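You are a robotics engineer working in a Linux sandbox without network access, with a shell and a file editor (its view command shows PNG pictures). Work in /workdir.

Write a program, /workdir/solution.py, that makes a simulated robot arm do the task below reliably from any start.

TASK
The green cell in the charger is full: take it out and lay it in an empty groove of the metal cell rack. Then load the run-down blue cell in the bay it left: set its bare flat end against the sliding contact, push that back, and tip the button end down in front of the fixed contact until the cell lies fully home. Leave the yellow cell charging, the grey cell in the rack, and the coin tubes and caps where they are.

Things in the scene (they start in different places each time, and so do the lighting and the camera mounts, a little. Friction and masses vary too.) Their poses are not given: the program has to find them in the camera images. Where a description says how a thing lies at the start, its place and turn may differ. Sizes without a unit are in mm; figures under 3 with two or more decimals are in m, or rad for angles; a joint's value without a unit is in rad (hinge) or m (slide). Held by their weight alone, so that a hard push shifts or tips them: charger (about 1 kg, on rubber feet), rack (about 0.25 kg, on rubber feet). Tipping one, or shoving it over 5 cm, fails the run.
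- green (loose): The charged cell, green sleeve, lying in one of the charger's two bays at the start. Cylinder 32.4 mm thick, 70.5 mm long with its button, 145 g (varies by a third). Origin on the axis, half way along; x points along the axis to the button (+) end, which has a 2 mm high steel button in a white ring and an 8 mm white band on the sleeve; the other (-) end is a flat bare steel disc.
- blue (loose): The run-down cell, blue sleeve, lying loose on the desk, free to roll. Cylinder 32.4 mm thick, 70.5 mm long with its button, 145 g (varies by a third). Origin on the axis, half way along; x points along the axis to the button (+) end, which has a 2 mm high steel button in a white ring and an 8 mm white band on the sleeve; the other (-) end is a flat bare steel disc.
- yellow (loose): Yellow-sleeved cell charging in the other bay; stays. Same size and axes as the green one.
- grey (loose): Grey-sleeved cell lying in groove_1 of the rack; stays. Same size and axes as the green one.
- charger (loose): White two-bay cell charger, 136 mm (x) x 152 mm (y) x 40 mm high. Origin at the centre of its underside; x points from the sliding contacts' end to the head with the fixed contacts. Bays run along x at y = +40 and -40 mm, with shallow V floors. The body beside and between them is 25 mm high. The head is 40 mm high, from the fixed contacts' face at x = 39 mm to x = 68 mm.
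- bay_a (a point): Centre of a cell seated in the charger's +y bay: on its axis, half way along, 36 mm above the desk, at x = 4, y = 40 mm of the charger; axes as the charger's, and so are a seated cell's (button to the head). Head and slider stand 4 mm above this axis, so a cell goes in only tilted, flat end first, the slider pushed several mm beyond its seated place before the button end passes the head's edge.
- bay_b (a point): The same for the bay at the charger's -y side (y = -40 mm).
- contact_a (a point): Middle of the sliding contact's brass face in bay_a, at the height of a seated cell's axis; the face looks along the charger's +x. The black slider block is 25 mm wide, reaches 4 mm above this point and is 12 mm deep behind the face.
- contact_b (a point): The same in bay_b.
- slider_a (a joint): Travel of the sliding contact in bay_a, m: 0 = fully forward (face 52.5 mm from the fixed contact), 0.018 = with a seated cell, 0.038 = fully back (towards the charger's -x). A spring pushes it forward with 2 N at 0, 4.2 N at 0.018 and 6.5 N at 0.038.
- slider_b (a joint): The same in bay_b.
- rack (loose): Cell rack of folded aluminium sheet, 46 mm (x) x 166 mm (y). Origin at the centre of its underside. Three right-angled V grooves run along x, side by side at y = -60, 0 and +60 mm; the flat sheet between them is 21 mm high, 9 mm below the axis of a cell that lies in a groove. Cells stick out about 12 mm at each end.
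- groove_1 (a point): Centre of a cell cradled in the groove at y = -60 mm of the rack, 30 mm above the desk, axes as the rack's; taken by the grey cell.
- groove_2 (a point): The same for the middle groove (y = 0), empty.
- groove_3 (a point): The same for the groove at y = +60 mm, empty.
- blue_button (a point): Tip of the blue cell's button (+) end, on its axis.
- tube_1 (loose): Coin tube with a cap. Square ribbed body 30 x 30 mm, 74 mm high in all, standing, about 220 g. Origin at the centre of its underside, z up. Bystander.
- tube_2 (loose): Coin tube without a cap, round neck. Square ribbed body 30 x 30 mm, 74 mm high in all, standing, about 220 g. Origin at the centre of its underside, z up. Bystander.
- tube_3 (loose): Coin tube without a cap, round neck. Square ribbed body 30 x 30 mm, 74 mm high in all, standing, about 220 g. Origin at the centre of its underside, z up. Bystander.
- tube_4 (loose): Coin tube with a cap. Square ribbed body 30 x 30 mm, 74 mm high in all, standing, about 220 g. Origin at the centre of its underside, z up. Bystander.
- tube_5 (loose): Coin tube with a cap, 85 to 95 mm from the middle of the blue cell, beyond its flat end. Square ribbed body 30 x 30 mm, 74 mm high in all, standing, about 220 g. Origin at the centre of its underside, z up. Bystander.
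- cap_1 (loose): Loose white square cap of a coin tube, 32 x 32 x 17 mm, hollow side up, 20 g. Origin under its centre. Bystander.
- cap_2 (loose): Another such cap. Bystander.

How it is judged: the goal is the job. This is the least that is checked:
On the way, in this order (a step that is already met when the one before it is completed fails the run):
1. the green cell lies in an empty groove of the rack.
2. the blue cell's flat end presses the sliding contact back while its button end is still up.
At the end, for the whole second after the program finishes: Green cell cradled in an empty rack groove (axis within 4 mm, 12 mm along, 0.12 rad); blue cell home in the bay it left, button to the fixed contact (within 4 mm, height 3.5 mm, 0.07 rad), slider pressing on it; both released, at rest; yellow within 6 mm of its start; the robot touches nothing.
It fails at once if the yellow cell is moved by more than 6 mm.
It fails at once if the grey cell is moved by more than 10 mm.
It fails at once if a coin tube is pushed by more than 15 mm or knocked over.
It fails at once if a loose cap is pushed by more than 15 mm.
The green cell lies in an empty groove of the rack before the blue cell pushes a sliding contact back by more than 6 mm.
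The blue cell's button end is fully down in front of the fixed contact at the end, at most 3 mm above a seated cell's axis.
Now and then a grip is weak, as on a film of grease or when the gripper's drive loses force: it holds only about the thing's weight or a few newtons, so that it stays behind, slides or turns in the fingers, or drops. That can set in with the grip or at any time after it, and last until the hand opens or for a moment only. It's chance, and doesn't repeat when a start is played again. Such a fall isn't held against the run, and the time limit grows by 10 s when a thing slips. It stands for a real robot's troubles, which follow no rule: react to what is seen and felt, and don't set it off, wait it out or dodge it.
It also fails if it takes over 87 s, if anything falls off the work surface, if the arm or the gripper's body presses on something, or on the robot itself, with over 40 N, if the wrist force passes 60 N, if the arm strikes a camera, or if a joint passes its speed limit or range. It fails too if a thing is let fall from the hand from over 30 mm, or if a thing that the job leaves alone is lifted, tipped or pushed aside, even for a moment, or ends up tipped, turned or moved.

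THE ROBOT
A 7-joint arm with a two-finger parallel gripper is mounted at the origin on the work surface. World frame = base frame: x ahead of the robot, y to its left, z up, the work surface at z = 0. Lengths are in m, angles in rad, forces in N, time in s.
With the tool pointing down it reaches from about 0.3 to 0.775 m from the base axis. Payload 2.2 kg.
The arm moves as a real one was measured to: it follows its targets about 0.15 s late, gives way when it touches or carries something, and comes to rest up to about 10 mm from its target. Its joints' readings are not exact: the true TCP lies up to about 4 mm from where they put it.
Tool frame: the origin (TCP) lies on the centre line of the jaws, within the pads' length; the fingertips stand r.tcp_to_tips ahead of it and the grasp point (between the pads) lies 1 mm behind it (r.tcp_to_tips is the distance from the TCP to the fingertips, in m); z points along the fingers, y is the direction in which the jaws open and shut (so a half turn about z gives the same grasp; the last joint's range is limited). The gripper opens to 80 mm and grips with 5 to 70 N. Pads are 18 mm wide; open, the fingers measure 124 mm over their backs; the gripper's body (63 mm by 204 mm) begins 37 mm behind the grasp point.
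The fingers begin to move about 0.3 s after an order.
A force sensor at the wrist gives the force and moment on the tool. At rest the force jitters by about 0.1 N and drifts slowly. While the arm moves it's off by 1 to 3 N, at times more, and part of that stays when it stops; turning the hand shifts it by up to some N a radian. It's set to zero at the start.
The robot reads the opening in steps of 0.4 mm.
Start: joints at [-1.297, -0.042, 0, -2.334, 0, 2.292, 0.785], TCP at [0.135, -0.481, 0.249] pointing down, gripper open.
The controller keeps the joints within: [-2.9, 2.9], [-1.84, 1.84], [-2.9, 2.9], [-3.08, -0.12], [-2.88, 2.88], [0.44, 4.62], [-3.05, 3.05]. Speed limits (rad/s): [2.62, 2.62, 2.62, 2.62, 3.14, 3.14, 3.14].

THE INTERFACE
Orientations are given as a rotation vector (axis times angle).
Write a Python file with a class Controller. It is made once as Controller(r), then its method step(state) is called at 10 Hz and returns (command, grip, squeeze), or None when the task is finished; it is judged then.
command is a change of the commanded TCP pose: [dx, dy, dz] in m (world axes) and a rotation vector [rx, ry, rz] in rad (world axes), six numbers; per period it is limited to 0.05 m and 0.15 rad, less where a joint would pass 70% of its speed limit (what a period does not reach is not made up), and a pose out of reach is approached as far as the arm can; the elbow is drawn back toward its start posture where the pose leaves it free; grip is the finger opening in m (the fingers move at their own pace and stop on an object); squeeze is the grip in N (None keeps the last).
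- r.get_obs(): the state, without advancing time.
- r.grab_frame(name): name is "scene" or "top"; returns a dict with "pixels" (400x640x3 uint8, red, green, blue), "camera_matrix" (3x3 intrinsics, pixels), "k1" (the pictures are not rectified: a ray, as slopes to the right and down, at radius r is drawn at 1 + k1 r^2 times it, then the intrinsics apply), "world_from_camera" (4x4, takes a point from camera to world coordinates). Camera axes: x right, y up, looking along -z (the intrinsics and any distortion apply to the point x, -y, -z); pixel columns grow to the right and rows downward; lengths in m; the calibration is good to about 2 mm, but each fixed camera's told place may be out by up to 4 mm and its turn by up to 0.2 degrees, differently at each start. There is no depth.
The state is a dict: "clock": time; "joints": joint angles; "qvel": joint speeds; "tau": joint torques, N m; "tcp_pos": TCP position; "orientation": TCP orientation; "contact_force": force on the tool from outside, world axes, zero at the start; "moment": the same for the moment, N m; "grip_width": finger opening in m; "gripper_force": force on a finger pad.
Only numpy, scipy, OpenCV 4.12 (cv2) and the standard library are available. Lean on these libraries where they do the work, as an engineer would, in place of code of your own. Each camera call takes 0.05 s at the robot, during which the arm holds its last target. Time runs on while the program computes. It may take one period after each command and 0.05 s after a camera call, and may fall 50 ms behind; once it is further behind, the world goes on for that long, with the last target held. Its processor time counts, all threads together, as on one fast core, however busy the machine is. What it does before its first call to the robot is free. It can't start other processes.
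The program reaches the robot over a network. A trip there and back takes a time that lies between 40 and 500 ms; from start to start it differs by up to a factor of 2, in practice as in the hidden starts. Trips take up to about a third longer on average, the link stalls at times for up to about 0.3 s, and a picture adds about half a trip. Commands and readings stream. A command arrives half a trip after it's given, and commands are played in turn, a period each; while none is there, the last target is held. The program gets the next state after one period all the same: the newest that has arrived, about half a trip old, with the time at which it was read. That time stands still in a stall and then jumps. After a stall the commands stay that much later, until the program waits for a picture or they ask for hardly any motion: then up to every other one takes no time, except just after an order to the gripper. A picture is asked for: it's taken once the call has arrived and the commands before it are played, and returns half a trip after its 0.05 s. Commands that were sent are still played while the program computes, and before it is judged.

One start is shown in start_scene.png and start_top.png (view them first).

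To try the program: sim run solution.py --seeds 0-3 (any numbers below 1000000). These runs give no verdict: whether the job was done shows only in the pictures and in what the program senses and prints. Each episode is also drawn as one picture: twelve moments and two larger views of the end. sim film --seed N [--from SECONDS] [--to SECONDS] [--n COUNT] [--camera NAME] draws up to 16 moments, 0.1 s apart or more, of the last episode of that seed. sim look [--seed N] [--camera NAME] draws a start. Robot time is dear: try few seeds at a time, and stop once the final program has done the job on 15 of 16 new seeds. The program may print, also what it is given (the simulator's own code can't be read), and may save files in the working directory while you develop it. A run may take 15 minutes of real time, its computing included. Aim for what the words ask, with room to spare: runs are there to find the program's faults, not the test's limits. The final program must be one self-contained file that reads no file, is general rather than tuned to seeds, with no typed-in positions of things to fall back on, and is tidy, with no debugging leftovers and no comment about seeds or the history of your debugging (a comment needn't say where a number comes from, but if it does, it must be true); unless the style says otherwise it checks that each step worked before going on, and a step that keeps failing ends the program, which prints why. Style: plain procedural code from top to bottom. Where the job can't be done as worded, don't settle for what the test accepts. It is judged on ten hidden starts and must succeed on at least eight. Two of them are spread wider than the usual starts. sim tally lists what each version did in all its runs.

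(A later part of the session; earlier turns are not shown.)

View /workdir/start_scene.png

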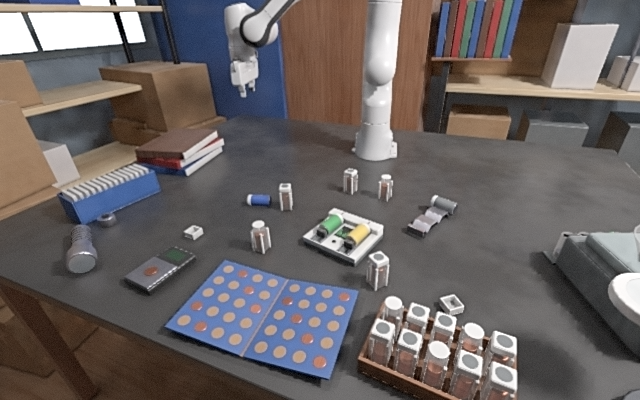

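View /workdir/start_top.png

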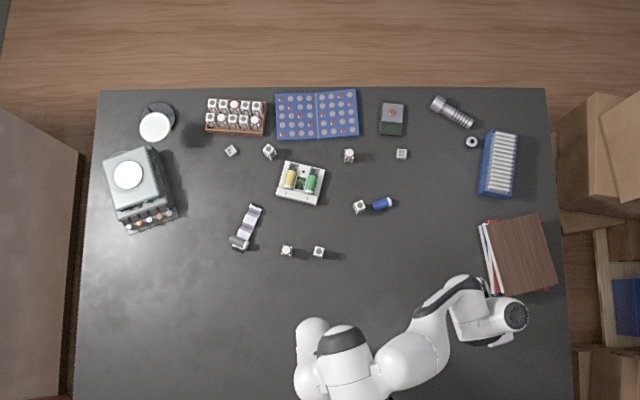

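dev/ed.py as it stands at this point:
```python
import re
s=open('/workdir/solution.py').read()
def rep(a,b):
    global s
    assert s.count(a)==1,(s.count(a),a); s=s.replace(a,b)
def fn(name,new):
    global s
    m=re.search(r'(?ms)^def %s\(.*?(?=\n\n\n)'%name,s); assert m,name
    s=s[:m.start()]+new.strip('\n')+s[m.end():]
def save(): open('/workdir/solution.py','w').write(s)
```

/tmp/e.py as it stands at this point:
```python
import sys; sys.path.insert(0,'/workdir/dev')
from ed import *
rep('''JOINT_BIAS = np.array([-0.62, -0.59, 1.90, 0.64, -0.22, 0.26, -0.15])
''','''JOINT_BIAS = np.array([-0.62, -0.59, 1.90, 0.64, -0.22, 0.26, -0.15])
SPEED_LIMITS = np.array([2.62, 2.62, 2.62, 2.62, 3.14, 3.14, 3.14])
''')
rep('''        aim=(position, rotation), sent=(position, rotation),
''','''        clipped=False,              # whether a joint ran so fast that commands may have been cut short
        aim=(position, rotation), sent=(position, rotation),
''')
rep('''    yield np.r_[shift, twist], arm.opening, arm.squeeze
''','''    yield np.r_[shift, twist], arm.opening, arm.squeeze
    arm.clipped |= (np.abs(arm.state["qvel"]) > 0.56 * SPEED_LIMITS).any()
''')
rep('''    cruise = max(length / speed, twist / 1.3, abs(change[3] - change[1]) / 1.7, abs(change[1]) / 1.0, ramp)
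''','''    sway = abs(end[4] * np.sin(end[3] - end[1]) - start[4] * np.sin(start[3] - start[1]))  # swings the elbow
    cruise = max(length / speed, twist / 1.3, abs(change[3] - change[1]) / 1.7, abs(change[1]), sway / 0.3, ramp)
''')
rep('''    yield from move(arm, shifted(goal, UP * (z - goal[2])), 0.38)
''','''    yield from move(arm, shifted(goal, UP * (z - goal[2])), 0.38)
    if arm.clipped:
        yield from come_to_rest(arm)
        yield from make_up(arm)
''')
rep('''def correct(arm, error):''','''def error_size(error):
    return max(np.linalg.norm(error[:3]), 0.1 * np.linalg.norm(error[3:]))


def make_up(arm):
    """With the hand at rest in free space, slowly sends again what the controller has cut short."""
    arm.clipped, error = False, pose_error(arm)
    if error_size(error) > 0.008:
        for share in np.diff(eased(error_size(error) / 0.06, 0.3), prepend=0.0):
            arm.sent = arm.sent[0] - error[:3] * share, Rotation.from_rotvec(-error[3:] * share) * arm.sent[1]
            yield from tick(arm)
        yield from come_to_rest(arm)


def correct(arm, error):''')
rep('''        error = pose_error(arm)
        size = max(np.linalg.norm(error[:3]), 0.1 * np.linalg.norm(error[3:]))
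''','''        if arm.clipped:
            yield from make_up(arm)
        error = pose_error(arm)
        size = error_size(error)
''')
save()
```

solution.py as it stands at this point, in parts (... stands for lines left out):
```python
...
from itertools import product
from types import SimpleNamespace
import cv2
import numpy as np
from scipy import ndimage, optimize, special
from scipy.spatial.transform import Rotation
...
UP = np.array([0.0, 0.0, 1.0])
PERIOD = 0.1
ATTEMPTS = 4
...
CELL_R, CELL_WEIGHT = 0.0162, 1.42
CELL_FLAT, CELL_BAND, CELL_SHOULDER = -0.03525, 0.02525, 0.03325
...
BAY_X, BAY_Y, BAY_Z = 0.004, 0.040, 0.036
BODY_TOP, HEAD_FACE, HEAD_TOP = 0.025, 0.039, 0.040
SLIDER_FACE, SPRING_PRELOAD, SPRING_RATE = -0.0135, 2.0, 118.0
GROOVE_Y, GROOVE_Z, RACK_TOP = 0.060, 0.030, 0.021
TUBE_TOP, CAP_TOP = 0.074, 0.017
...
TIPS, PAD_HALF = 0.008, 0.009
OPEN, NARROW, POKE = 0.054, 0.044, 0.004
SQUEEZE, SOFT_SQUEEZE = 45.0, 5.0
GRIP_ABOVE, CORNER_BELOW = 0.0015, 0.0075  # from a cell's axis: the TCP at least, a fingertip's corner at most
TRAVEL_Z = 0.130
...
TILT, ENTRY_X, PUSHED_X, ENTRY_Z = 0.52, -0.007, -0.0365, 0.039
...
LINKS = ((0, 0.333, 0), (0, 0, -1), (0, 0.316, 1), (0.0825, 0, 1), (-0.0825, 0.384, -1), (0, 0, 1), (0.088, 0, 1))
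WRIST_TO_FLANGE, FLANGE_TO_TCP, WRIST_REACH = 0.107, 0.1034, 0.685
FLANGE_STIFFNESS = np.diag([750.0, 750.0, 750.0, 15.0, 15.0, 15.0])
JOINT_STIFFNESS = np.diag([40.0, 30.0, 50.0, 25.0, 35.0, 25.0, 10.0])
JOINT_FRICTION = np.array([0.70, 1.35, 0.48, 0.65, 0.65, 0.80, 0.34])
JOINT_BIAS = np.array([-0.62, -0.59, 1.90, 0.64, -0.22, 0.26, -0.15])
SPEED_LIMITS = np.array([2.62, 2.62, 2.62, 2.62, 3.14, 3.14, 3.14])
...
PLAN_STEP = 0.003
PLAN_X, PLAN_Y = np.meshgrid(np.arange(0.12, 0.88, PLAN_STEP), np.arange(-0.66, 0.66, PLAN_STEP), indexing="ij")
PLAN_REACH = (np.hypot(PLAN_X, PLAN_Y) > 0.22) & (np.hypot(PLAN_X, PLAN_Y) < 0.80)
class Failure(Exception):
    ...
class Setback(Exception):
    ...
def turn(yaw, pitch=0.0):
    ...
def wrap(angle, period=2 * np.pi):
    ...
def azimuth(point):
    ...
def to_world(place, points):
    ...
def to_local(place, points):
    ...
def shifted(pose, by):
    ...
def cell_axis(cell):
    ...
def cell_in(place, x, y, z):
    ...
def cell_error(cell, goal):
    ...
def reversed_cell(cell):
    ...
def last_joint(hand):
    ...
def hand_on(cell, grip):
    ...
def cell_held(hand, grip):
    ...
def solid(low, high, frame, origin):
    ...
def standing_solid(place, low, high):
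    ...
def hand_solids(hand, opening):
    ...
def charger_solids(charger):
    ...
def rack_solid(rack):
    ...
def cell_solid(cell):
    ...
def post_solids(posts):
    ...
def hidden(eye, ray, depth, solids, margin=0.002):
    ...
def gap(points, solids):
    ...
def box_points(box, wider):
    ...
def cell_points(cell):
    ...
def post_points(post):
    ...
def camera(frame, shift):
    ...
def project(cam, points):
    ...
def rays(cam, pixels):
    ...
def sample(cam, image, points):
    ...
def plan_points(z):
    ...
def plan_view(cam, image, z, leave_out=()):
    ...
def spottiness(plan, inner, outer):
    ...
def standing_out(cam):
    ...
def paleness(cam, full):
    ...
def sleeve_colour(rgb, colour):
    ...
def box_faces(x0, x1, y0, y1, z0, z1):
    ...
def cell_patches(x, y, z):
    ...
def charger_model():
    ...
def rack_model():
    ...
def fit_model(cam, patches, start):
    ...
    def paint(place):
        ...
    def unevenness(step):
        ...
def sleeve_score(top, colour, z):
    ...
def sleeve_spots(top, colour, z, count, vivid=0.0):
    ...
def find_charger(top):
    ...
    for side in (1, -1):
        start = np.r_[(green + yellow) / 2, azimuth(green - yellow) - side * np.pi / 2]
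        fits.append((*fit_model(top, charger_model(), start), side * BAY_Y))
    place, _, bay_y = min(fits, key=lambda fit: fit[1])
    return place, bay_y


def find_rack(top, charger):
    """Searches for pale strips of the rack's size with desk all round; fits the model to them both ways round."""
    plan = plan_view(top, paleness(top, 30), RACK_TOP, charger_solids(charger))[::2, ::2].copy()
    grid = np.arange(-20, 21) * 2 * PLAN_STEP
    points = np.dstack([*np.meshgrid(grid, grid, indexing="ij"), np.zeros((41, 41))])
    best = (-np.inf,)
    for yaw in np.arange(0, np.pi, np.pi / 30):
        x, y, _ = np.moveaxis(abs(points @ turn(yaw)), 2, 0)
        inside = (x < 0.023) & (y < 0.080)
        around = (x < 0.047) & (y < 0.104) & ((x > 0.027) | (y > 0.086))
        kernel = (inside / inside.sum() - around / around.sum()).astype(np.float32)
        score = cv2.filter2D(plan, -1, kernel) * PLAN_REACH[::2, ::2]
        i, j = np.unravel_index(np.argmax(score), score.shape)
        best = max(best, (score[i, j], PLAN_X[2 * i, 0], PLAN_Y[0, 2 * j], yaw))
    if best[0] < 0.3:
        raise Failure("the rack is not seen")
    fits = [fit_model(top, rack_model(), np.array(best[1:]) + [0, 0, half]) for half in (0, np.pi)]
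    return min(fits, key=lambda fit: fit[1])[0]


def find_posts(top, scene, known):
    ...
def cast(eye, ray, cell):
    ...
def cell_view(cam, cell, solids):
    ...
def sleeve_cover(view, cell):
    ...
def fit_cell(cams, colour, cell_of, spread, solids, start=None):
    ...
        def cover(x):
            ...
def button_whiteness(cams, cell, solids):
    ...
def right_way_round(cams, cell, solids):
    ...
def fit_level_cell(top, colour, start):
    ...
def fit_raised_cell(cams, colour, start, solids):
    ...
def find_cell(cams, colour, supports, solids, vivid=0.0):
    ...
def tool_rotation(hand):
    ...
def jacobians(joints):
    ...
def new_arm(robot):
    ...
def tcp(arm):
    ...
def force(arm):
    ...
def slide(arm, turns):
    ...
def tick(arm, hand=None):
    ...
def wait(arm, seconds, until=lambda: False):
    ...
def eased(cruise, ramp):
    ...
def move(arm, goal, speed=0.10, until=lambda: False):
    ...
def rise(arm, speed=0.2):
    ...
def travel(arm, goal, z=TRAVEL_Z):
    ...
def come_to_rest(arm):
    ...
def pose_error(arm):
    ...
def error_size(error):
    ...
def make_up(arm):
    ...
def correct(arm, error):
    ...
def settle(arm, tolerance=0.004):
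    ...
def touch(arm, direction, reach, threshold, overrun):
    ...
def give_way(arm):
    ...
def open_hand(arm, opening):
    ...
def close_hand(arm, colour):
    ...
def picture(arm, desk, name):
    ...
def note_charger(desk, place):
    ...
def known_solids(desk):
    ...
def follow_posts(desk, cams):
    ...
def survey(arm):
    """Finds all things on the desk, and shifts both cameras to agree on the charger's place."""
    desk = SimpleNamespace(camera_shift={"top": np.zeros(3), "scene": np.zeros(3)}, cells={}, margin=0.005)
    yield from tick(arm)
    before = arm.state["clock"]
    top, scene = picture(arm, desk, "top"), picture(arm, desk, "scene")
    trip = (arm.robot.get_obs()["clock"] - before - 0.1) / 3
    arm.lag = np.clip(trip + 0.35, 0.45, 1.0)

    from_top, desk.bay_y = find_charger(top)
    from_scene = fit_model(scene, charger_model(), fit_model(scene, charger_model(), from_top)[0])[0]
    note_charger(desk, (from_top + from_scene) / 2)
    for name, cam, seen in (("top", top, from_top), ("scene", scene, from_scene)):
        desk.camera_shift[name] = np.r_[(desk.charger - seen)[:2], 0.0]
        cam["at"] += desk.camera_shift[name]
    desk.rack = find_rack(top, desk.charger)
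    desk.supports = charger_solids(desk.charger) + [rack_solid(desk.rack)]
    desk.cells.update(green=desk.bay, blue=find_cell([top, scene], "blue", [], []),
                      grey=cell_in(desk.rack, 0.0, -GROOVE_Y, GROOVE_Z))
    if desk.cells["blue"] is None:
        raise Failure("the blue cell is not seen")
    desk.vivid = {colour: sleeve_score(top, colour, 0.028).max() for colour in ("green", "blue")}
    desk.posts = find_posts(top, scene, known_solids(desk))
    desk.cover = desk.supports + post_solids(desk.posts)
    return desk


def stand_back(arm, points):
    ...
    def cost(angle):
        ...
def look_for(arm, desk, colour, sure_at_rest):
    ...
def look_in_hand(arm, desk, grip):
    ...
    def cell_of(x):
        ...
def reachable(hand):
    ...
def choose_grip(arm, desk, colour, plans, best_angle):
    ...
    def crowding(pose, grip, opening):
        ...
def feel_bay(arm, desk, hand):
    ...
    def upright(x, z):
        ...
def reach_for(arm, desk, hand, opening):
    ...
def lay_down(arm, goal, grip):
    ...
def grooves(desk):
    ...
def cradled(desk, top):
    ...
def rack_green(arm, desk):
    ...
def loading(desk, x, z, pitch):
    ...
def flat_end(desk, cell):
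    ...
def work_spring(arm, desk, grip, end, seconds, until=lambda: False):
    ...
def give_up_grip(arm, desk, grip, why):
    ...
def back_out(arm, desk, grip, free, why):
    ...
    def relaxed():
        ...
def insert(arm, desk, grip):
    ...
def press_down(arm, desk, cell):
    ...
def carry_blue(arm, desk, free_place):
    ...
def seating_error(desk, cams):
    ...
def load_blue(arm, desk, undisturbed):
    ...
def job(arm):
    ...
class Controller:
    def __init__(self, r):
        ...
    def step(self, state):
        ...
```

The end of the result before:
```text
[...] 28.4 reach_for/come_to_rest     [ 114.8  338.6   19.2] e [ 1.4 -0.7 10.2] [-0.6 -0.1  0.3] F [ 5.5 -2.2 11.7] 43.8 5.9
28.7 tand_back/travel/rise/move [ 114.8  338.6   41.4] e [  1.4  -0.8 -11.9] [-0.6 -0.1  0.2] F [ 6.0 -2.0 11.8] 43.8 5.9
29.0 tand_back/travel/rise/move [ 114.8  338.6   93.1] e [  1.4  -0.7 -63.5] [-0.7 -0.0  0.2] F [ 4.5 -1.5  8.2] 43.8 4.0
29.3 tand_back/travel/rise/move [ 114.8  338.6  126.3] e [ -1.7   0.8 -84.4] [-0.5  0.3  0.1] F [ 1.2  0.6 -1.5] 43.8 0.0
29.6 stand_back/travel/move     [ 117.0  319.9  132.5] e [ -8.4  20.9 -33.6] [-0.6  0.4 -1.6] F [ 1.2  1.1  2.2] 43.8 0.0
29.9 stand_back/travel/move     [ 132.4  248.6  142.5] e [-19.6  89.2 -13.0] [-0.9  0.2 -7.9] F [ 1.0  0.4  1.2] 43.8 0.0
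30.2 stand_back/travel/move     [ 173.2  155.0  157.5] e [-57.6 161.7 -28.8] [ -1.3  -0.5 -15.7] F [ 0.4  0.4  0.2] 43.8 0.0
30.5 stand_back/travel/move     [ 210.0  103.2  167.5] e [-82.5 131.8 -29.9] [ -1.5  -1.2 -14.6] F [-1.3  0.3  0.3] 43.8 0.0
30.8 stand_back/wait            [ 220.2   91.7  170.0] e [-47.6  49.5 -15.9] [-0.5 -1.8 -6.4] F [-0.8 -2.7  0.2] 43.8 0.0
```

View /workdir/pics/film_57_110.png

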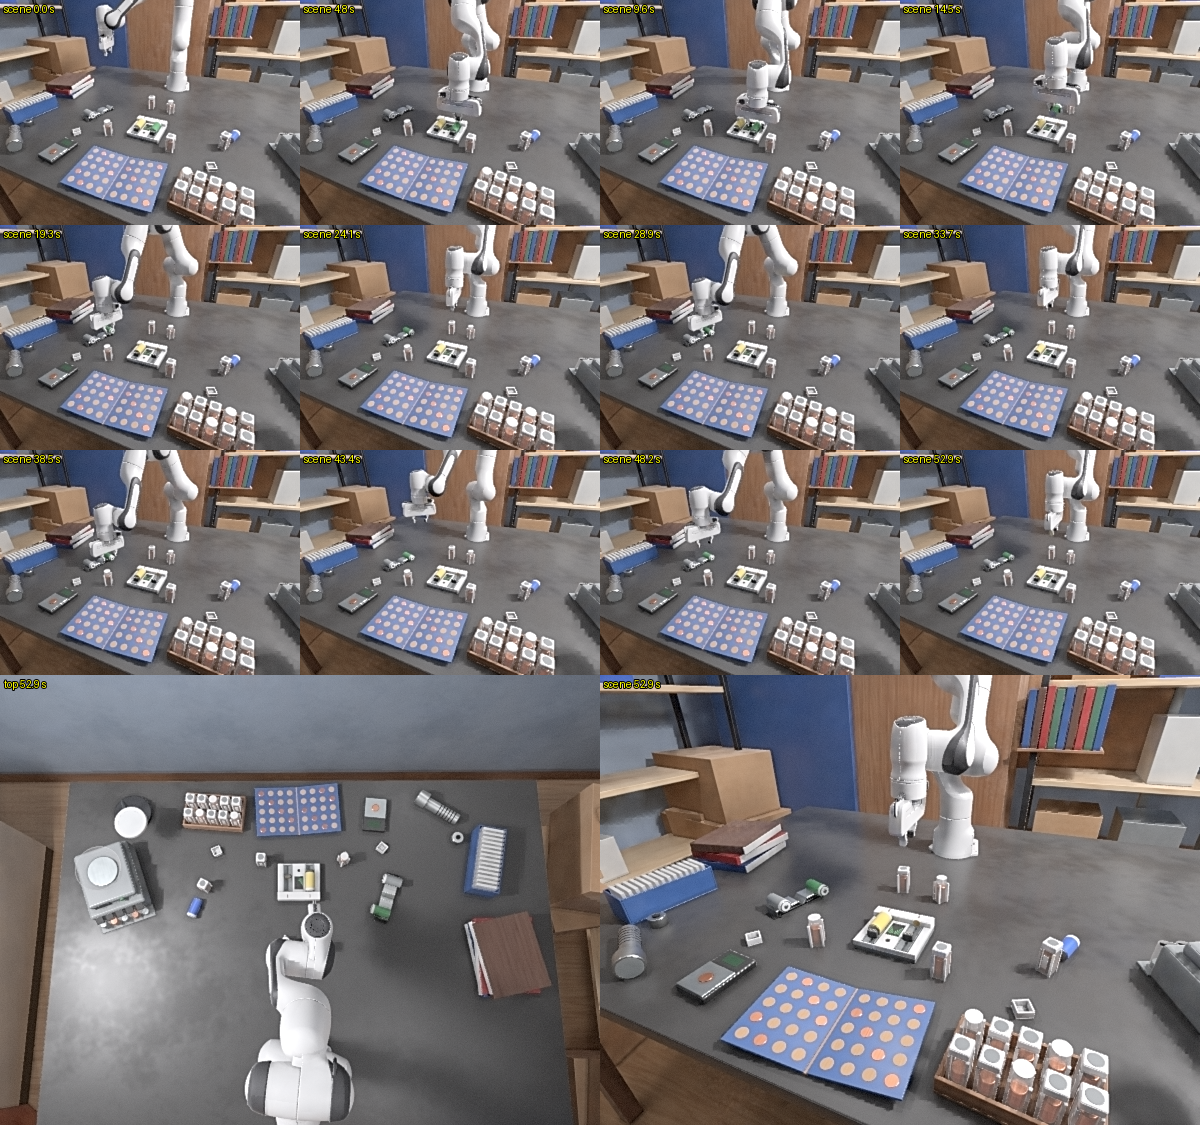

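```bash
cd /workdir && grep -A12 'seed 110: ran' dev/last.log | grep -i 'inhand\|look_for'; cat > dev/reg.py <<'E'
import pickle,sys,numpy as np,cv2,glob
sys.path.insert(0,'/workdir'); import solution as S
np.set_printoptions(precision=1,suppress=True)
U=[1e3,1e3,57.3]
ims=[]
for f in sorted(glob.glob('data/L*.pkl')):
    LOG,PICS,d=pickle.load(open(f,'rb'))
    top,scene=[dict(p[2],rgb=p[2]['rgb'].astype(np.float32)) for p in PICS[:2]]
    p0,by=S.find_charger(top); u0=S.fit_model(top,S.charger_model(),p0)[1]
    a,u=S.fit_model(scene,S.charger_model(),p0); b,v=S.fit_model(scene,S.charger_model(),a)
    print(f,'shift',d.camera_shift['top']*1e3,'top %.3f'%u0,(a-p0)*U,'%.3f'%u,(b-p0)*U,'%.3f'%v, 'arm off',(LOG[-1]['tcp_pos']-LOG[-1]['tcp'])*1e3)
    if '110' in f:
        for cam in (top,scene):
            z=6; c=S.project(cam,np.r_[p0[:2],.02]).astype(int); w=60
            im=cv2.resize(cam['rgb'][c[1]-w:c[1]+w,c[0]-w:c[0]+w],None,fx=z,fy=z,interpolation=cv2.INTER_CUBIC).clip(0,255).astype(np.uint8)
            for pl,col in ((p0,(255,0,0)),(b,(0,255,255))):
                for face in S.box_faces(-.068,.068,-.076,.076,0,.025)[-1:]+S.box_faces(.039,.068,-.076,.076,.025,.04)[-1:]:
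                    cv2.polylines(im,[((S.project(cam,S.to_world(pl,face))-c+w+.5)*z).astype(np.int32)],True,col,1)
            ims.append(im)
cv2.imwrite('pics/Z.png',np.hstack(ims)[...,::-1])
E
python3 dev/reg.py
```

View /workdir/pics/Z.png

```text
     14.3   inhand green [14.6  6.8 -2.4 -0.4] 0.97
     23.0 look_for ('green', array([  9.9,  -4.5, -12.2,  -5.7,   1. ]))
data/L0.pkl shift [-6.8 -3.4  0. ] top 0.205 [ 1.4  0.8 -0.4] 0.242 [1.6 1.  0.2] 0.241 arm off [2.9 0.1 1.8]
data/L0_drop.pkl shift [-6.8 -3.4  0. ] top 0.205 [ 1.4  0.8 -0.4] 0.242 [1.6 1.  0.2] 0.241 arm off [2.9 0.3 1.8]
data/L1.pkl shift [ 3.4 -3.2  0. ] top 0.224 [-0.2 -0.  -0.1] 0.254 [-0.   0.1 -0.1] 0.254 arm off [-0.3 -8.2  2. ]
data/L10.pkl shift [0.9 1.8 0. ] top 0.231 [0.  0.2 0.1] 0.261 [ 0.2  0.  -0. ] 0.261 arm off [-1.3 -2.8  2.2]
data/L100.pkl shift [-1.3  2.2  0. ] top 0.205 [-0.2  0.1  0.5] 0.310 [-0.4  0.4  0.3] 0.310 arm off [3.4 3.2 2.1]
data/L101.pkl shift [0.7 1.2 0. ] top 0.210 [-0.3 -0.4 -0. ] 0.239 [-0.2 -0.1  0.1] 0.238 arm off [-2.6 -3.5  2.3]
data/L102.pkl shift [-2.2 -2.9  0. ] top 0.202 [-0.9  0.5 -0.2] 0.227 [-0.6  0.1  0.2] 0.226 arm off [-2.5 -3.5  1.2]
data/L103.pkl shift [ 0.2 -6.   0. ] top 0.256 [0.1 0.  0. ] 0.319 [ 0. -0. -0.] 0.319 arm off [-1.2 -6.4  1.9]
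data/L104.pkl shift [3.7 0.4 0. ] top 0.212 [-0.6 -0.1 -0.2] 0.254 [-0.4 -0.1 -0.1] 0.254 arm off [ 1.2 -2.6  1.8]
data/L105.pkl shift [-6.8 -6.   0. ] top 0.205 [-0.2 -0.1  0.1] 0.231 [-0.3 -0.2 -0.1] 0.233 arm off [ 0.9 -2.7  2.1]
data/L106.pkl shift [-1.8  0.5  0. ] top 0.213 [ 0.1 -0.1  0.4] 0.255 [-0.4 -0.4  0.6] 0.253 arm off [0.9 0.7 1.7]
data/L107.pkl shift [2.8 4.  0. ] top 0.200 [-0.3 -0.1  0.3] 0.247 [-0.1 -0.   0.2] 0.247 arm off [-5.1 -0.1  1.9]
data/L108.pkl shift [-2.9  0.9  0. ] top 0.217 [ 0.2 -0.2 -0.1] 0.224 [ 0.3 -0.   0. ] 0.223 arm off [ 3.2 -0.2  1.6]
data/L109.pkl shift [0.4 5.9 0. ] top 0.235 [ 0.  -0.3 -0.4] 0.257 [-0.7 -1.  -0.1] 0.257 arm off [0.7 0.1 1.1]
data/L110.pkl shift [-3.7  0.9  0. ] top 0.191 [-0.4 -0.1  0.8] 0.444 [0.5 0.6 0.5] 0.446 arm off [13.3 -3.1  1.8]
data/L12.pkl shift [1.9 0.6 0. ] top 0.252 [-0.4 -0.1 -0.7] 0.259 [-0.3 -0.1 -0.6] 0.261 arm off [-5.2 -4.6  1.9]
data/L15.pkl shift [2.4 0.2 0. ] top 0.219 [ 0.7 -0.7  0.2] 0.275 [ 0.6  0.2 -0.8] 0.275 arm off [-2.2 -4.2  1.4]
data/L2.pkl shift [-1.6  1.   0. ] top 0.214 [0.1 0.8 0.6] 0.248 [ 0.3  0.9 -0.5] 0.251 arm off [-6.1 -3.1  1.4]
data/L3.pkl shift [0.5 1.7 0. ] top 0.250 [0.2 0.1 0. ] 0.253 [ 0.3  0.2 -0.4] 0.252 arm off [-2.2 -0.3  1. ]
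data/L6.pkl shift [1.4 0.8 0. ] top 0.192 [-0.1 -0.2  0.1] 0.262 [ 0.2 -0.2  0.1] 0.262 arm off [0.  0.5 1.7]
data/L7.pkl shift [-1.1  0.3  0. ] top 0.215 [-0.2 -0.3 -0.1] 0.239 [-0.6  0.5 -0.2] 0.237 arm off [ 1.3 -0.1  1.5]
data/L901.pkl shift [0.7 1.2 0. ] top 0.210 [-0.3 -0.4 -0. ] 0.239 [-0.2 -0.1  0.1] 0.238 arm off [-2.6 -3.5  2.3]
```

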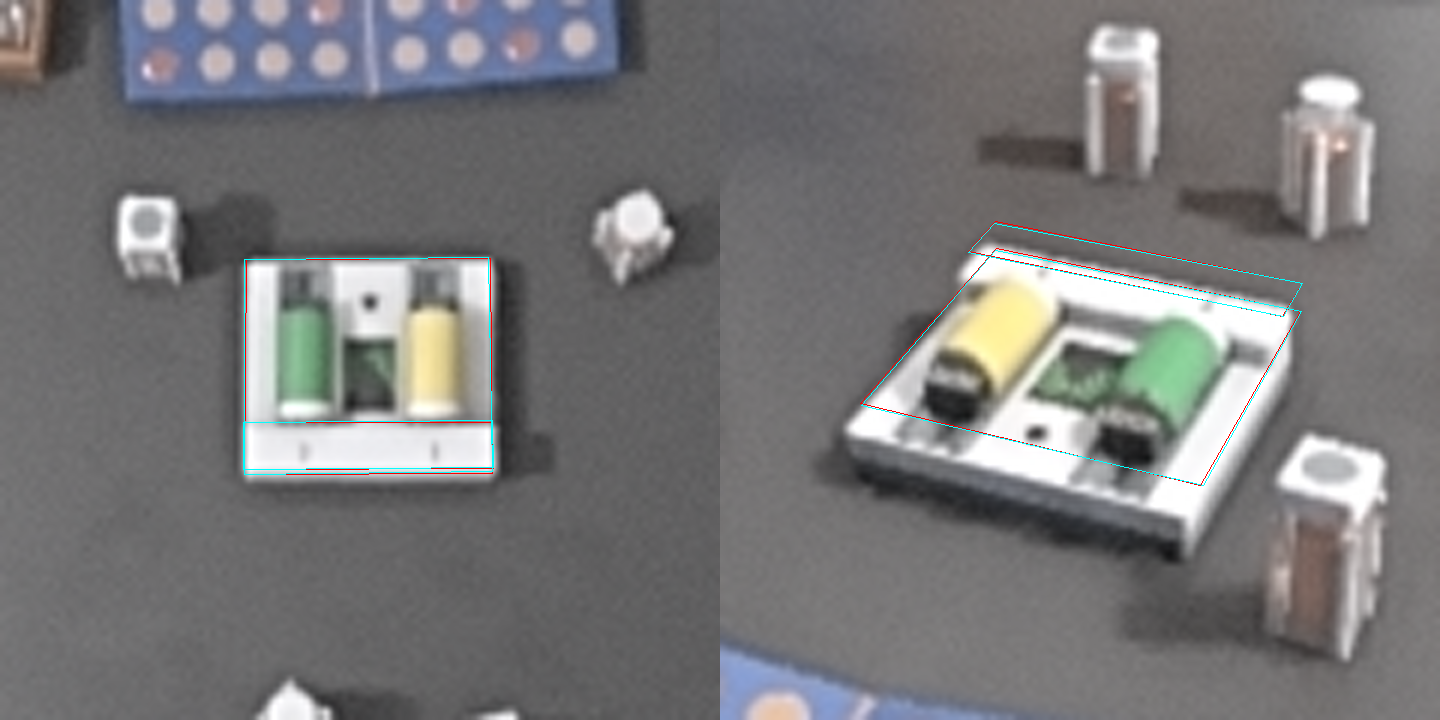

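```bash
cd /workdir && cat > dev/basin.py <<'E'
import pickle,sys,numpy as np,cv2,glob,time
sys.path.insert(0,'/workdir'); import solution as S
np.set_printoptions(precision=1,suppress=True,linewidth=200)
U=np.array([1e3,1e3,57.3]); M=S.charger_model()
def multi(scene,p):
    sight=S.turn(S.azimuth(np.r_[p[:2],0]-scene['at']))[:,0]
    fits=[S.fit_model(scene,M,p+sight*k) for k in (-0.016,0,0.016)]
    return S.fit_model(scene,M,min(fits,key=lambda f:f[1])[0])
for f in sorted(glob.glob('data/L*.pkl'))[::2]+['data/L110.pkl']:
    LOG,PICS,d=pickle.load(open(f,'rb'))
    top,scene=[dict(p[2],rgb=p[2]['rgb'].astype(np.float32)) for p in PICS[:2]]
    t=time.process_time(); p,u=multi(scene,d.charger); t=time.process_time()-t
    R=S.turn(S.azimuth(np.r_[p[:2],0]-scene['at']))
    one=[np.linalg.norm((S.fit_model(scene,M,p+R@[a,0,0])[0]-p)[:2])*1e3 for a in (-.03,-.02,-.012,.012,.02,.03)]
    mul=[np.linalg.norm((multi(scene,p+R@[a,b,0])[0]-p)[:2])*1e3 for a in (-.034,-.02,.02,.034) for b in (-.014,.014)]
    print(f,(p-d.charger)*U,'%.2f %.2fs'%(u,t),np.array(one),np.array(mul))
E
python3 dev/basin.py
```

```text
data/L0.pkl [1.  0.1 0.3] 0.24 0.23s [0.8 0.7 0.6 0.2 0.6 1.8] [0.7 0.2 0.3 0.3 0.6 0.6 0.7 0.6]
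data/L1.pkl [-0.2 -0.  -0.2] 0.25 0.23s [10.   5.   0.1  0.1  1.7  1.6] [1.5 0.3 1.6 0.3 1.4 0.1 0.3 0.3]
data/L100.pkl [-0.3  0.3  0.3] 0.31 0.22s [ 0.6  0.5  0.2  0.7 20.5 20.4] [0.7 0.6 0.7 0.3 1.1 0.7 0.3 0.8]
data/L102.pkl [-0.9  0.2  0.1] 0.23 0.19s [ 0.5  0.4  0.1  0.1 24.8 24.7] [0.3 0.2 0.3 0.5 0.7 0.1 0.3 0.1]
data/L104.pkl [-2.   0.3 -0.4] 0.25 0.22s [ 0.1  0.2  0.2  0.1 22.5 22.2] [ 0.9  0.5  0.6  0.2  0.3  1.  22.5  0.7]
data/L106.pkl [-0.1 -0.3  0.5] 0.25 0.21s [1.9 0.7 1.  1.5 0.4 0.4] [0.5 0.4 0.1 0.3 0.7 0.7 0.5 0.7]
data/L108.pkl [ 0.2 -0.5  0.3] 0.22 0.20s [ 0.8  0.2  0.5  0.1 24.5 26.1] [0.6 0.2 0.1 0.4 0.  0.3 0.4 0.2]
data/L110.pkl [22.7  4.  -1.2] 0.22 0.22s [31.4  0.1  0.1  0.5 22.2 23.9] [26.8  0.2  0.7  0.   0.2  0.1  0.1  0.2]
data/L15.pkl [ 0.1 -0.5 -0.2] 0.28 0.19s [ 0.7  1.3  0.5  0.4 18.9 18.9] [0.3 0.6 0.7 1.  0.7 0.5 0.3 0.2]
data/L3.pkl [-1.  -0.3  2. ] 0.25 0.20s [ 1.1  0.3  0.1  0.1 23.3 23.5] [18.8  0.4  0.4  0.1  0.1  0.5  0.2  0.2]
data/L7.pkl [-1.4  0.7  0.2] 0.24 0.21s [21.3  1.1  0.4  0.1 20.7 22.1] [0.  0.2 0.1 0.8 0.4 0.8 0.3 0.3]
data/L110.pkl [22.7  4.  -1.2] 0.22 0.22s [31.4  0.1  0.1  0.5 22.2 23.9] [26.8  0.2  0.7  0.   0.2  0.1  0.1  0.2]
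```

```bash
cd /workdir && cat > /tmp/e.py <<'E'
import sys; sys.path.insert(0,'/workdir/dev')
from ed import *
rep('''    from_scene = fit_model(scene, charger_model(), fit_model(scene, charger_model(), from_top)[0])[0]
''','''    from_scene = find_charger_from_side(scene, from_top)
''')
rep('''def find_rack(top, charger):''','''def find_charger_from_side(scene, near):
    """The charger's place in the scene camera, whose slanting view makes it uncertain along the line of sight."""
    sight = turn(azimuth(near - scene["at"]))[:, 0]
    fits = [fit_model(scene, charger_model(), near + sight * far) for far in np.linspace(-0.03, 0.03, 5)]
    return fit_model(scene, charger_model(), min(fits, key=lambda fit: fit[1])[0])[0]


def find_rack(top, charger):''')
save()
E
python3 /tmp/e.py; cat dev/off.py; sim look --help | head -20
```

```text
import sys,pickle,time; sys.path.insert(0,'/workdir')
import solution; from solution import *
np.set_printoptions(precision=1,suppress=True,linewidth=190)
import glob
for s in range(16):
    o,fr=pickle.load(open(f'/workdir/data/s{s}.pkl','rb'))
    R=SimpleNamespace(get_obs=lambda:o,grab_frame=lambda n:fr[0][n]); arm=new_arm(R); t=time.process_time()
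    g=survey(arm)
    try:
        while 1: next(g)
    except StopIteration as e: d=e.value
    t1=time.process_time()
    plans=[([g+[0,0,0,h,0]],c) for g,c in zip(grooves(d),(0,2.)) for h in(0,np.pi)]
    g1=choose_grip(arm,d,'green',plans,0.); d.cells['green']=g1[2][0]
    cams=[camera(fr[0][n],d.camera_shift[n]) for n in('top','scene')]
    b=d.cells['blue']=find_cell(cams,'blue',d.supports,d.cover); w=[button_whiteness(cams,c,d.cover) for c in(b,reversed_cell(b))]
    plan=[loading(d,ENTRY_X,ENTRY_Z,TILT),loading(d,PUSHED_X,ENTRY_Z,TILT),loading(d,PUSHED_X,BAY_Z,0.),d.bay]
    g2=choose_grip(arm,d,'blue',[(plan,0.)],.15)
    P=np.vstack([post_points(p) for p in d.posts]); cl=lambda cs,g:np.array([gap(P,hand_solids(hand_on(c,g),OPEN)) for c in cs])*1e3
    print(s,sum(p[2]>.05 for p in d.posts),len(d.posts),g1[0]*[1e3,1e3,57.3,1],g1[1],'%.0f'%(to_local(d.rack,g1[2][0][:3])[1]*1e3),cl([d.bay]+g1[2],g1[0]),g2[0]*[1e3,1e3,57.3,1],g2[1],cl([b]+plan,g2[0]),np.round(w),'%.2f %.2f'%(t1-t,time.process_time()-t1))
usage: sim look [-h] [--seed SEED] [--camera CAMERA]

options:
  -h, --help       show this help message and exit
  --seed SEED
  --camera CAMERA
```

```bash
cd /workdir && mkdir -p data/cap && cat > dev/cap2.py <<'E'
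import pickle,numpy as np,zlib
class Controller:
    def __init__(s,r): s.r=r
    def step(s,st):
        fr={n:s.r.grab_frame(n) for n in('top','scene')}; tag=zlib.crc32(fr['top']['pixels'].tobytes())
        pickle.dump((st,[fr]),open('/workdir/data/cap/%d.pkl'%tag,'wb')); print('TAG',tag); return None
E
sim run dev/cap2.py --seeds 200-239 > dev/cap.log; python3 - <<'P'
import re,os
t=open('/workdir/dev/cap.log').read()
for blk in re.split(r'(?m)^(?=seed \d+:)',t):
    m=re.match(r'seed (\d+):',blk); g=re.findall(r'TAG (\S+)',blk)
    if m and g: os.replace(f'/workdir/data/cap/{g[-1]}.pkl',f'/workdir/data/s{m.group(1)}.pkl')
P
head -5 dev/cap.log
cat > dev/off2.py <<'E'
import sys,pickle,time; sys.path.insert(0,'/workdir')
import solution; from solution import *
np.set_printoptions(precision=0,suppress=True,linewidth=190)
ims=[]
for s in range(200,240):
  try:
    o,fr=pickle.load(open(f'/workdir/data/s{s}.pkl','rb'))
    R=SimpleNamespace(get_obs=lambda:o,grab_frame=lambda n:fr[0][n]); arm=new_arm(R); t=time.process_time()
    g=survey(arm)
    try:
        while 1: next(g)
    except StopIteration as e: d=e.value
    cams=[camera(fr[0][n],d.camera_shift[n]) for n in('top','scene')]
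    u=[fit_model(c,charger_model(),d.charger)[1] for c in cams]+[fit_model(cams[0],rack_model(),d.rack)[1]]
    gz=cell_error(fit_raised_cell(cams,'green',d.bay,d.cover)[0],d.bay)[:3]*1e3
    plans=[([g+[0,0,0,h,0]],c) for g,c in zip(grooves(d),(0,2.)) for h in(0,np.pi)]
    g1=choose_grip(arm,d,'green',plans,0.); d.cells['green']=g1[2][0]
    b=d.cells['blue']=find_cell(cams,'blue',d.supports,d.cover); w=[button_whiteness(cams,c,d.cover) for c in(b,reversed_cell(b))]
    plan=[loading(d,ENTRY_X,ENTRY_Z,TILT),loading(d,PUSHED_X,ENTRY_Z,TILT),loading(d,PUSHED_X,BAY_Z,0.),d.bay]
    g2=choose_grip(arm,d,'blue',[(plan,0.)],.15)
    P=np.vstack([post_points(p) for p in d.posts]); cl=lambda cs,g:min([gap(P,hand_solids(hand_on(c,g),OPEN)) for c in cs])*1e3
    feel=min(gap(P,hand_solids(np.r_[to_world(d.charger,[x,d.bay_y,.042]),d.charger[2],0],OPEN)) for x in(.017,.03))*1e3
    print(s,d.camera_shift['top'][:2]*1e3,np.array(u)*100,gz,sum(p[2]>.05 for p in d.posts),len(d.posts),g1[0][[0,2]]*[1e3,57.3],g1[1],'%.0f %.0f f%.0f'%(to_local(d.rack,g1[2][0][:3])[1]*1e3,cl([d.bay]+g1[2],g1[0]),feel),g2[0][[0,2]]*[1e3,57.3],g2[1],'%.0f'%cl([b]+plan,g2[0]),np.round(w))
    im=fr[0]['top']['pixels'].copy(); im=cv2.resize(im,None,fx=1.5,fy=1.5); pr=lambda p:tuple((project(cams[0],np.array(p))*1.5+.25).astype(int))
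    for p in d.posts: cv2.circle(im,pr(p),10,(255,0,0) if p[2]>.05 else (0,255,255),1)
    cv2.circle(im,pr(d.cells['grey'][:3]),4,(255,0,255),-1); cv2.line(im,pr(b[:3]),pr(b[:3]+cell_axis(b)*.07),(255,255,0),1); cv2.circle(im,pr(g1[2][0][:3]),4,(0,255,0),-1)
    c=pr([.52,0,0]); im=im[c[1]-100:c[1]+100,c[0]-200:c[0]+200].copy(); cv2.putText(im,str(s),(2,14),0,.5,(255,255,0)); ims.append(im)
  except Failure as f: print(s,'FAIL',f); ims.append(np.zeros((200,400,3),np.uint8))
for k in (0,1): cv2.imwrite(f'/workdir/pics/Z{k}.png',np.vstack([np.hstack(ims[20*k+i:20*k+i+4]) for i in range(0,20,4)])[...,::-1])
E
python3 dev/off2.py
```

View /workdir/pics/Z0.png

View /workdir/pics/Z1.png

```text
seed 200: ran (1.92 s)
  peaks (forces smoothed over 0.04 s; joint_speed as a share of its limit): {'wrist_N': 0.09, 'joint_speed': 0.0}
  printed:
    TAG 625110333
seed 201: ran (1.94 s)
200 [1. 2.] [26. 32. 19.] [ 1.  1. -1.] 8 13 [0. 0.] 0.054 60 74 f87 [ 0. 10.] 0.054 49 [214.  85.]
201 [-1. -1.] [18. 24. 23.] [ 1.  0. -0.] 7 14 [0. 0.] 0.054 60 87 f93 [ 0. 10.] 0.054 41 [186.  96.]
202 [1. 1.] [23. 22. 16.] [ 0.  0. -1.] 7 13 [0. 0.] 0.054 60 15 f82 [ 0. 10.] 0.054 33 [213.  65.]
203 [ 3. -5.] [25. 26. 18.] [-1. -1.  1.] 7 13 [0. 0.] 0.054 60 59 f34 [ 0. 10.] 0.054 38 [238. 112.]
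204 [-1.  1.] [22. 37. 23.] [-0.  0.  0.] 7 14 [0. 0.] 0.054 60 83 f97 [ 0. 10.] 0.054 41 [229.  81.]
205 [-4. -4.] [25. 24. 21.] [ 0.  0. -0.] 7 13 [0. 0.] 0.054 60 38 f51 [ 0. 10.] 0.054 19 [218.  84.]
206 [-0. -1.] [19. 22. 21.] [0. 0. 1.] 8 13 [0. 0.] 0.054 60 75 f84 [ 0. 10.] 0.054 37 [230.  68.]
207 [-1. -1.] [18. 26. 20.] [-0. -1.  1.] 7 15 [0. 0.] 0.054 60 77 f89 [ 0. 10.] 0.054 44 [184.  78.]
208 [1. 1.] [21. 23. 18.] [-1. -1.  0.] 7 14 [0. 0.] 0.054 60 52 f66 [ 0. 10.] 0.054 32 [193. 111.]
209 [-3.  3.] [27. 29. 15.] [-1.  1.  2.] 7 12 [  0. -15.] 0.054 60 8 f59 [ 0. 10.] 0.054 43 [220.  89.]
210 [1. 4.] [18. 23. 14.] [ 1.  0. -0.] 7 12 [0. 5.] 0.054 60 12 f17 [ 0. 10.] 0.054 13 [202.  99.]
211 [2. 0.] [25. 24. 44.] [ 0. -0. -1.] 7 13 [0. 0.] 0.054 60 70 f108 [ 0. 10.] 0.054 48 [206.  70.]
212 [-4.  1.] [23. 27. 20.] [ 1.  0. -1.] 8 13 [0. 0.] 0.054 60 21 f34 [ 0. 15.] 0.054 14 [235. 117.]
213 [ 5. -1.] [23. 27. 33.] [ 1.  2. -1.] 8 12 [0. 0.] 0.054 60 20 f60 [ 0. 10.] 0.054 41 [201.  70.]
214 [4. 0.] [26. 41. 18.] [ 0. -0. -1.] 7 12 [0. 0.] 0.054 60 90 f103 [ 0. 10.] 0.054 37 [205. 102.]
215 [3. 3.] [21. 27. 33.] [ 2.  1. -2.] 8 14 [0. 0.] 0.054 60 48 f43 [ 0. 10.] 0.054 45 [207.  70.]
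216 [-2. -4.] [27. 38. 22.] [ 2. -0. -2.] 7 12 [0. 0.] 0.054 60 94 f75 [ 0. 10.] 0.054 47 [202.  78.]
217 [ 2. -0.] [25. 25. 38.] [ 0. -0. -0.] 7 12 [0. 0.] 0.054 60 110 f88 [ 0. 10.] 0.054 43 [214.  66.]
218 [-2.  3.] [22. 23. 15.] [-0. -0. -0.] 7 13 [0. 5.] 0.054 60 10 f19 [ 0. 15.] 0.054 13 [193.  78.]
219 [2. 0.] [20. 20. 13.] [ 1.  0. -1.] 8 14 [0. 5.] 0.054 60 12 f22 [ 0. 15.] 0.054 13 [219.  82.]
220 [-1. -2.] [22. 28. 14.] [ 1.  0. -1.] 7 12 [ 0. 15.] 0.054 60 10 f52 [ 0. 10.] 0.054 23 [229. 122.]
221 [ 2. -2.] [17. 27. 19.] [-0.  0. -2.] 7 13 [0. 0.] 0.054 60 92 f105 [ 0. 10.] 0.054 46 [212.  80.]
222 [2. 1.] [21. 24. 15.] [ 0.  0. -0.] 7 12 [0. 0.] 0.054 60 101 f76 [ 0. 10.] 0.054 45 [244.  73.]
223 [-0. -2.] [22. 27. 32.] [-0.  1. -0.] 7 13 [ 0. 20.] 0.054 60 7 f6 [ 0. 25.] 0.054 7 [221.  73.]
224 [-0. -3.] [24. 25. 23.] [ 0.  1. -0.] 7 13 [0. 0.] 0.054 60 87 f62 [ 0. 10.] 0.054 46 [221.  70.]
225 [0. 3.] [23. 23. 23.] [-0.  2. -0.] 7 12 [0. 0.] 0.054 60 34 f34 [ 0. 10.] 0.054 34 [206. 105.]
226 [-4.  1.] [24. 31. 19.] [ 1. -0. -2.] 7 12 [0. 0.] 0.054 60 55 f109 [ 0. 10.] 0.054 43 [225.  63.]
227 [2. 0.] [17. 28. 14.] [-1.  1.  1.] 7 14 [ 0. 15.] 0.054 60 10 f7 [ 0. 20.] 0.054 11 [211. 108.]
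228 [-2. -1.] [18. 28. 20.] [-1.  0.  1.] 7 15 [0. 0.] 0.054 60 73 f48 [ 0. 10.] 0.054 38 [241. 100.]
229 [ 3. -3.] [25. 22. 25.] [ 1. -0. -1.] 7 12 [0. 0.] 0.054 60 79 f92 [ 0. 10.] 0.054 41 [221. 102.]
230 [-5. -2.] [20. 24. 25.] [ 1. -0. -3.] 7 13 [0. 0.] 0.054 60 39 f37 [ 0. 10.] 0.054 38 [187.  78.]
231 [-1. -0.] [23. 26. 23.] [-1.  0.  0.] 7 13 [0. 0.] 0.054 60 86 f61 [ 0. 10.] 0.054 38 [187.  99.]
232 [ 1. -0.] [26. 21. 17.] [ 0.  1. -1.] 7 13 [0. 0.] 0.054 60 55 f49 [ 0. 10.] 0.054 46 [197.  88.]
233 [-1. -3.] [24. 24. 30.] [ 1.  1. -1.] 7 12 [0. 0.] 0.054 60 85 f62 [ 0. 10.] 0.054 43 [222.  91.]
234 [-2.  3.] [23. 24. 15.] [ 0.  1. -1.] 7 12 [0. 0.] 0.054 60 103 f77 [ 0. 10.] 0.054 47 [242. 119.]
235 [-2. -2.] [18. 24. 14.] [-1. -0.  1.] 7 13 [0. 0.] 0.054 60 46 f47 [ 0. 10.] 0.054 37 [214.  81.]
236 [1. 3.] [20. 26. 17.] [ 0.  1. -2.] 7 13 [0. 0.] 0.054 60 50 f63 [ 0. 10.] 0.054 24 [192.  81.]
237 [-1. -5.] [20. 27. 26.] [ 0.  0. -1.] 7 14 [0. 0.] 0.054 60 98 f72 [ 0. 10.] 0.054 31 [237.  83.]
238 [ 3. -1.] [24. 26. 22.] [ 1.  1. -1.] 7 13 [0. 0.] 0.054 60 55 f31 [ 0. 10.] 0.054 42 [228. 116.]
239 [-1.  3.] [23. 23. 25.] [-0. -0. -0.] 8 13 [0. 0.] 0.054 60 26 f37 [ 0. 10.] 0.054 15 [194.  47.]
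```

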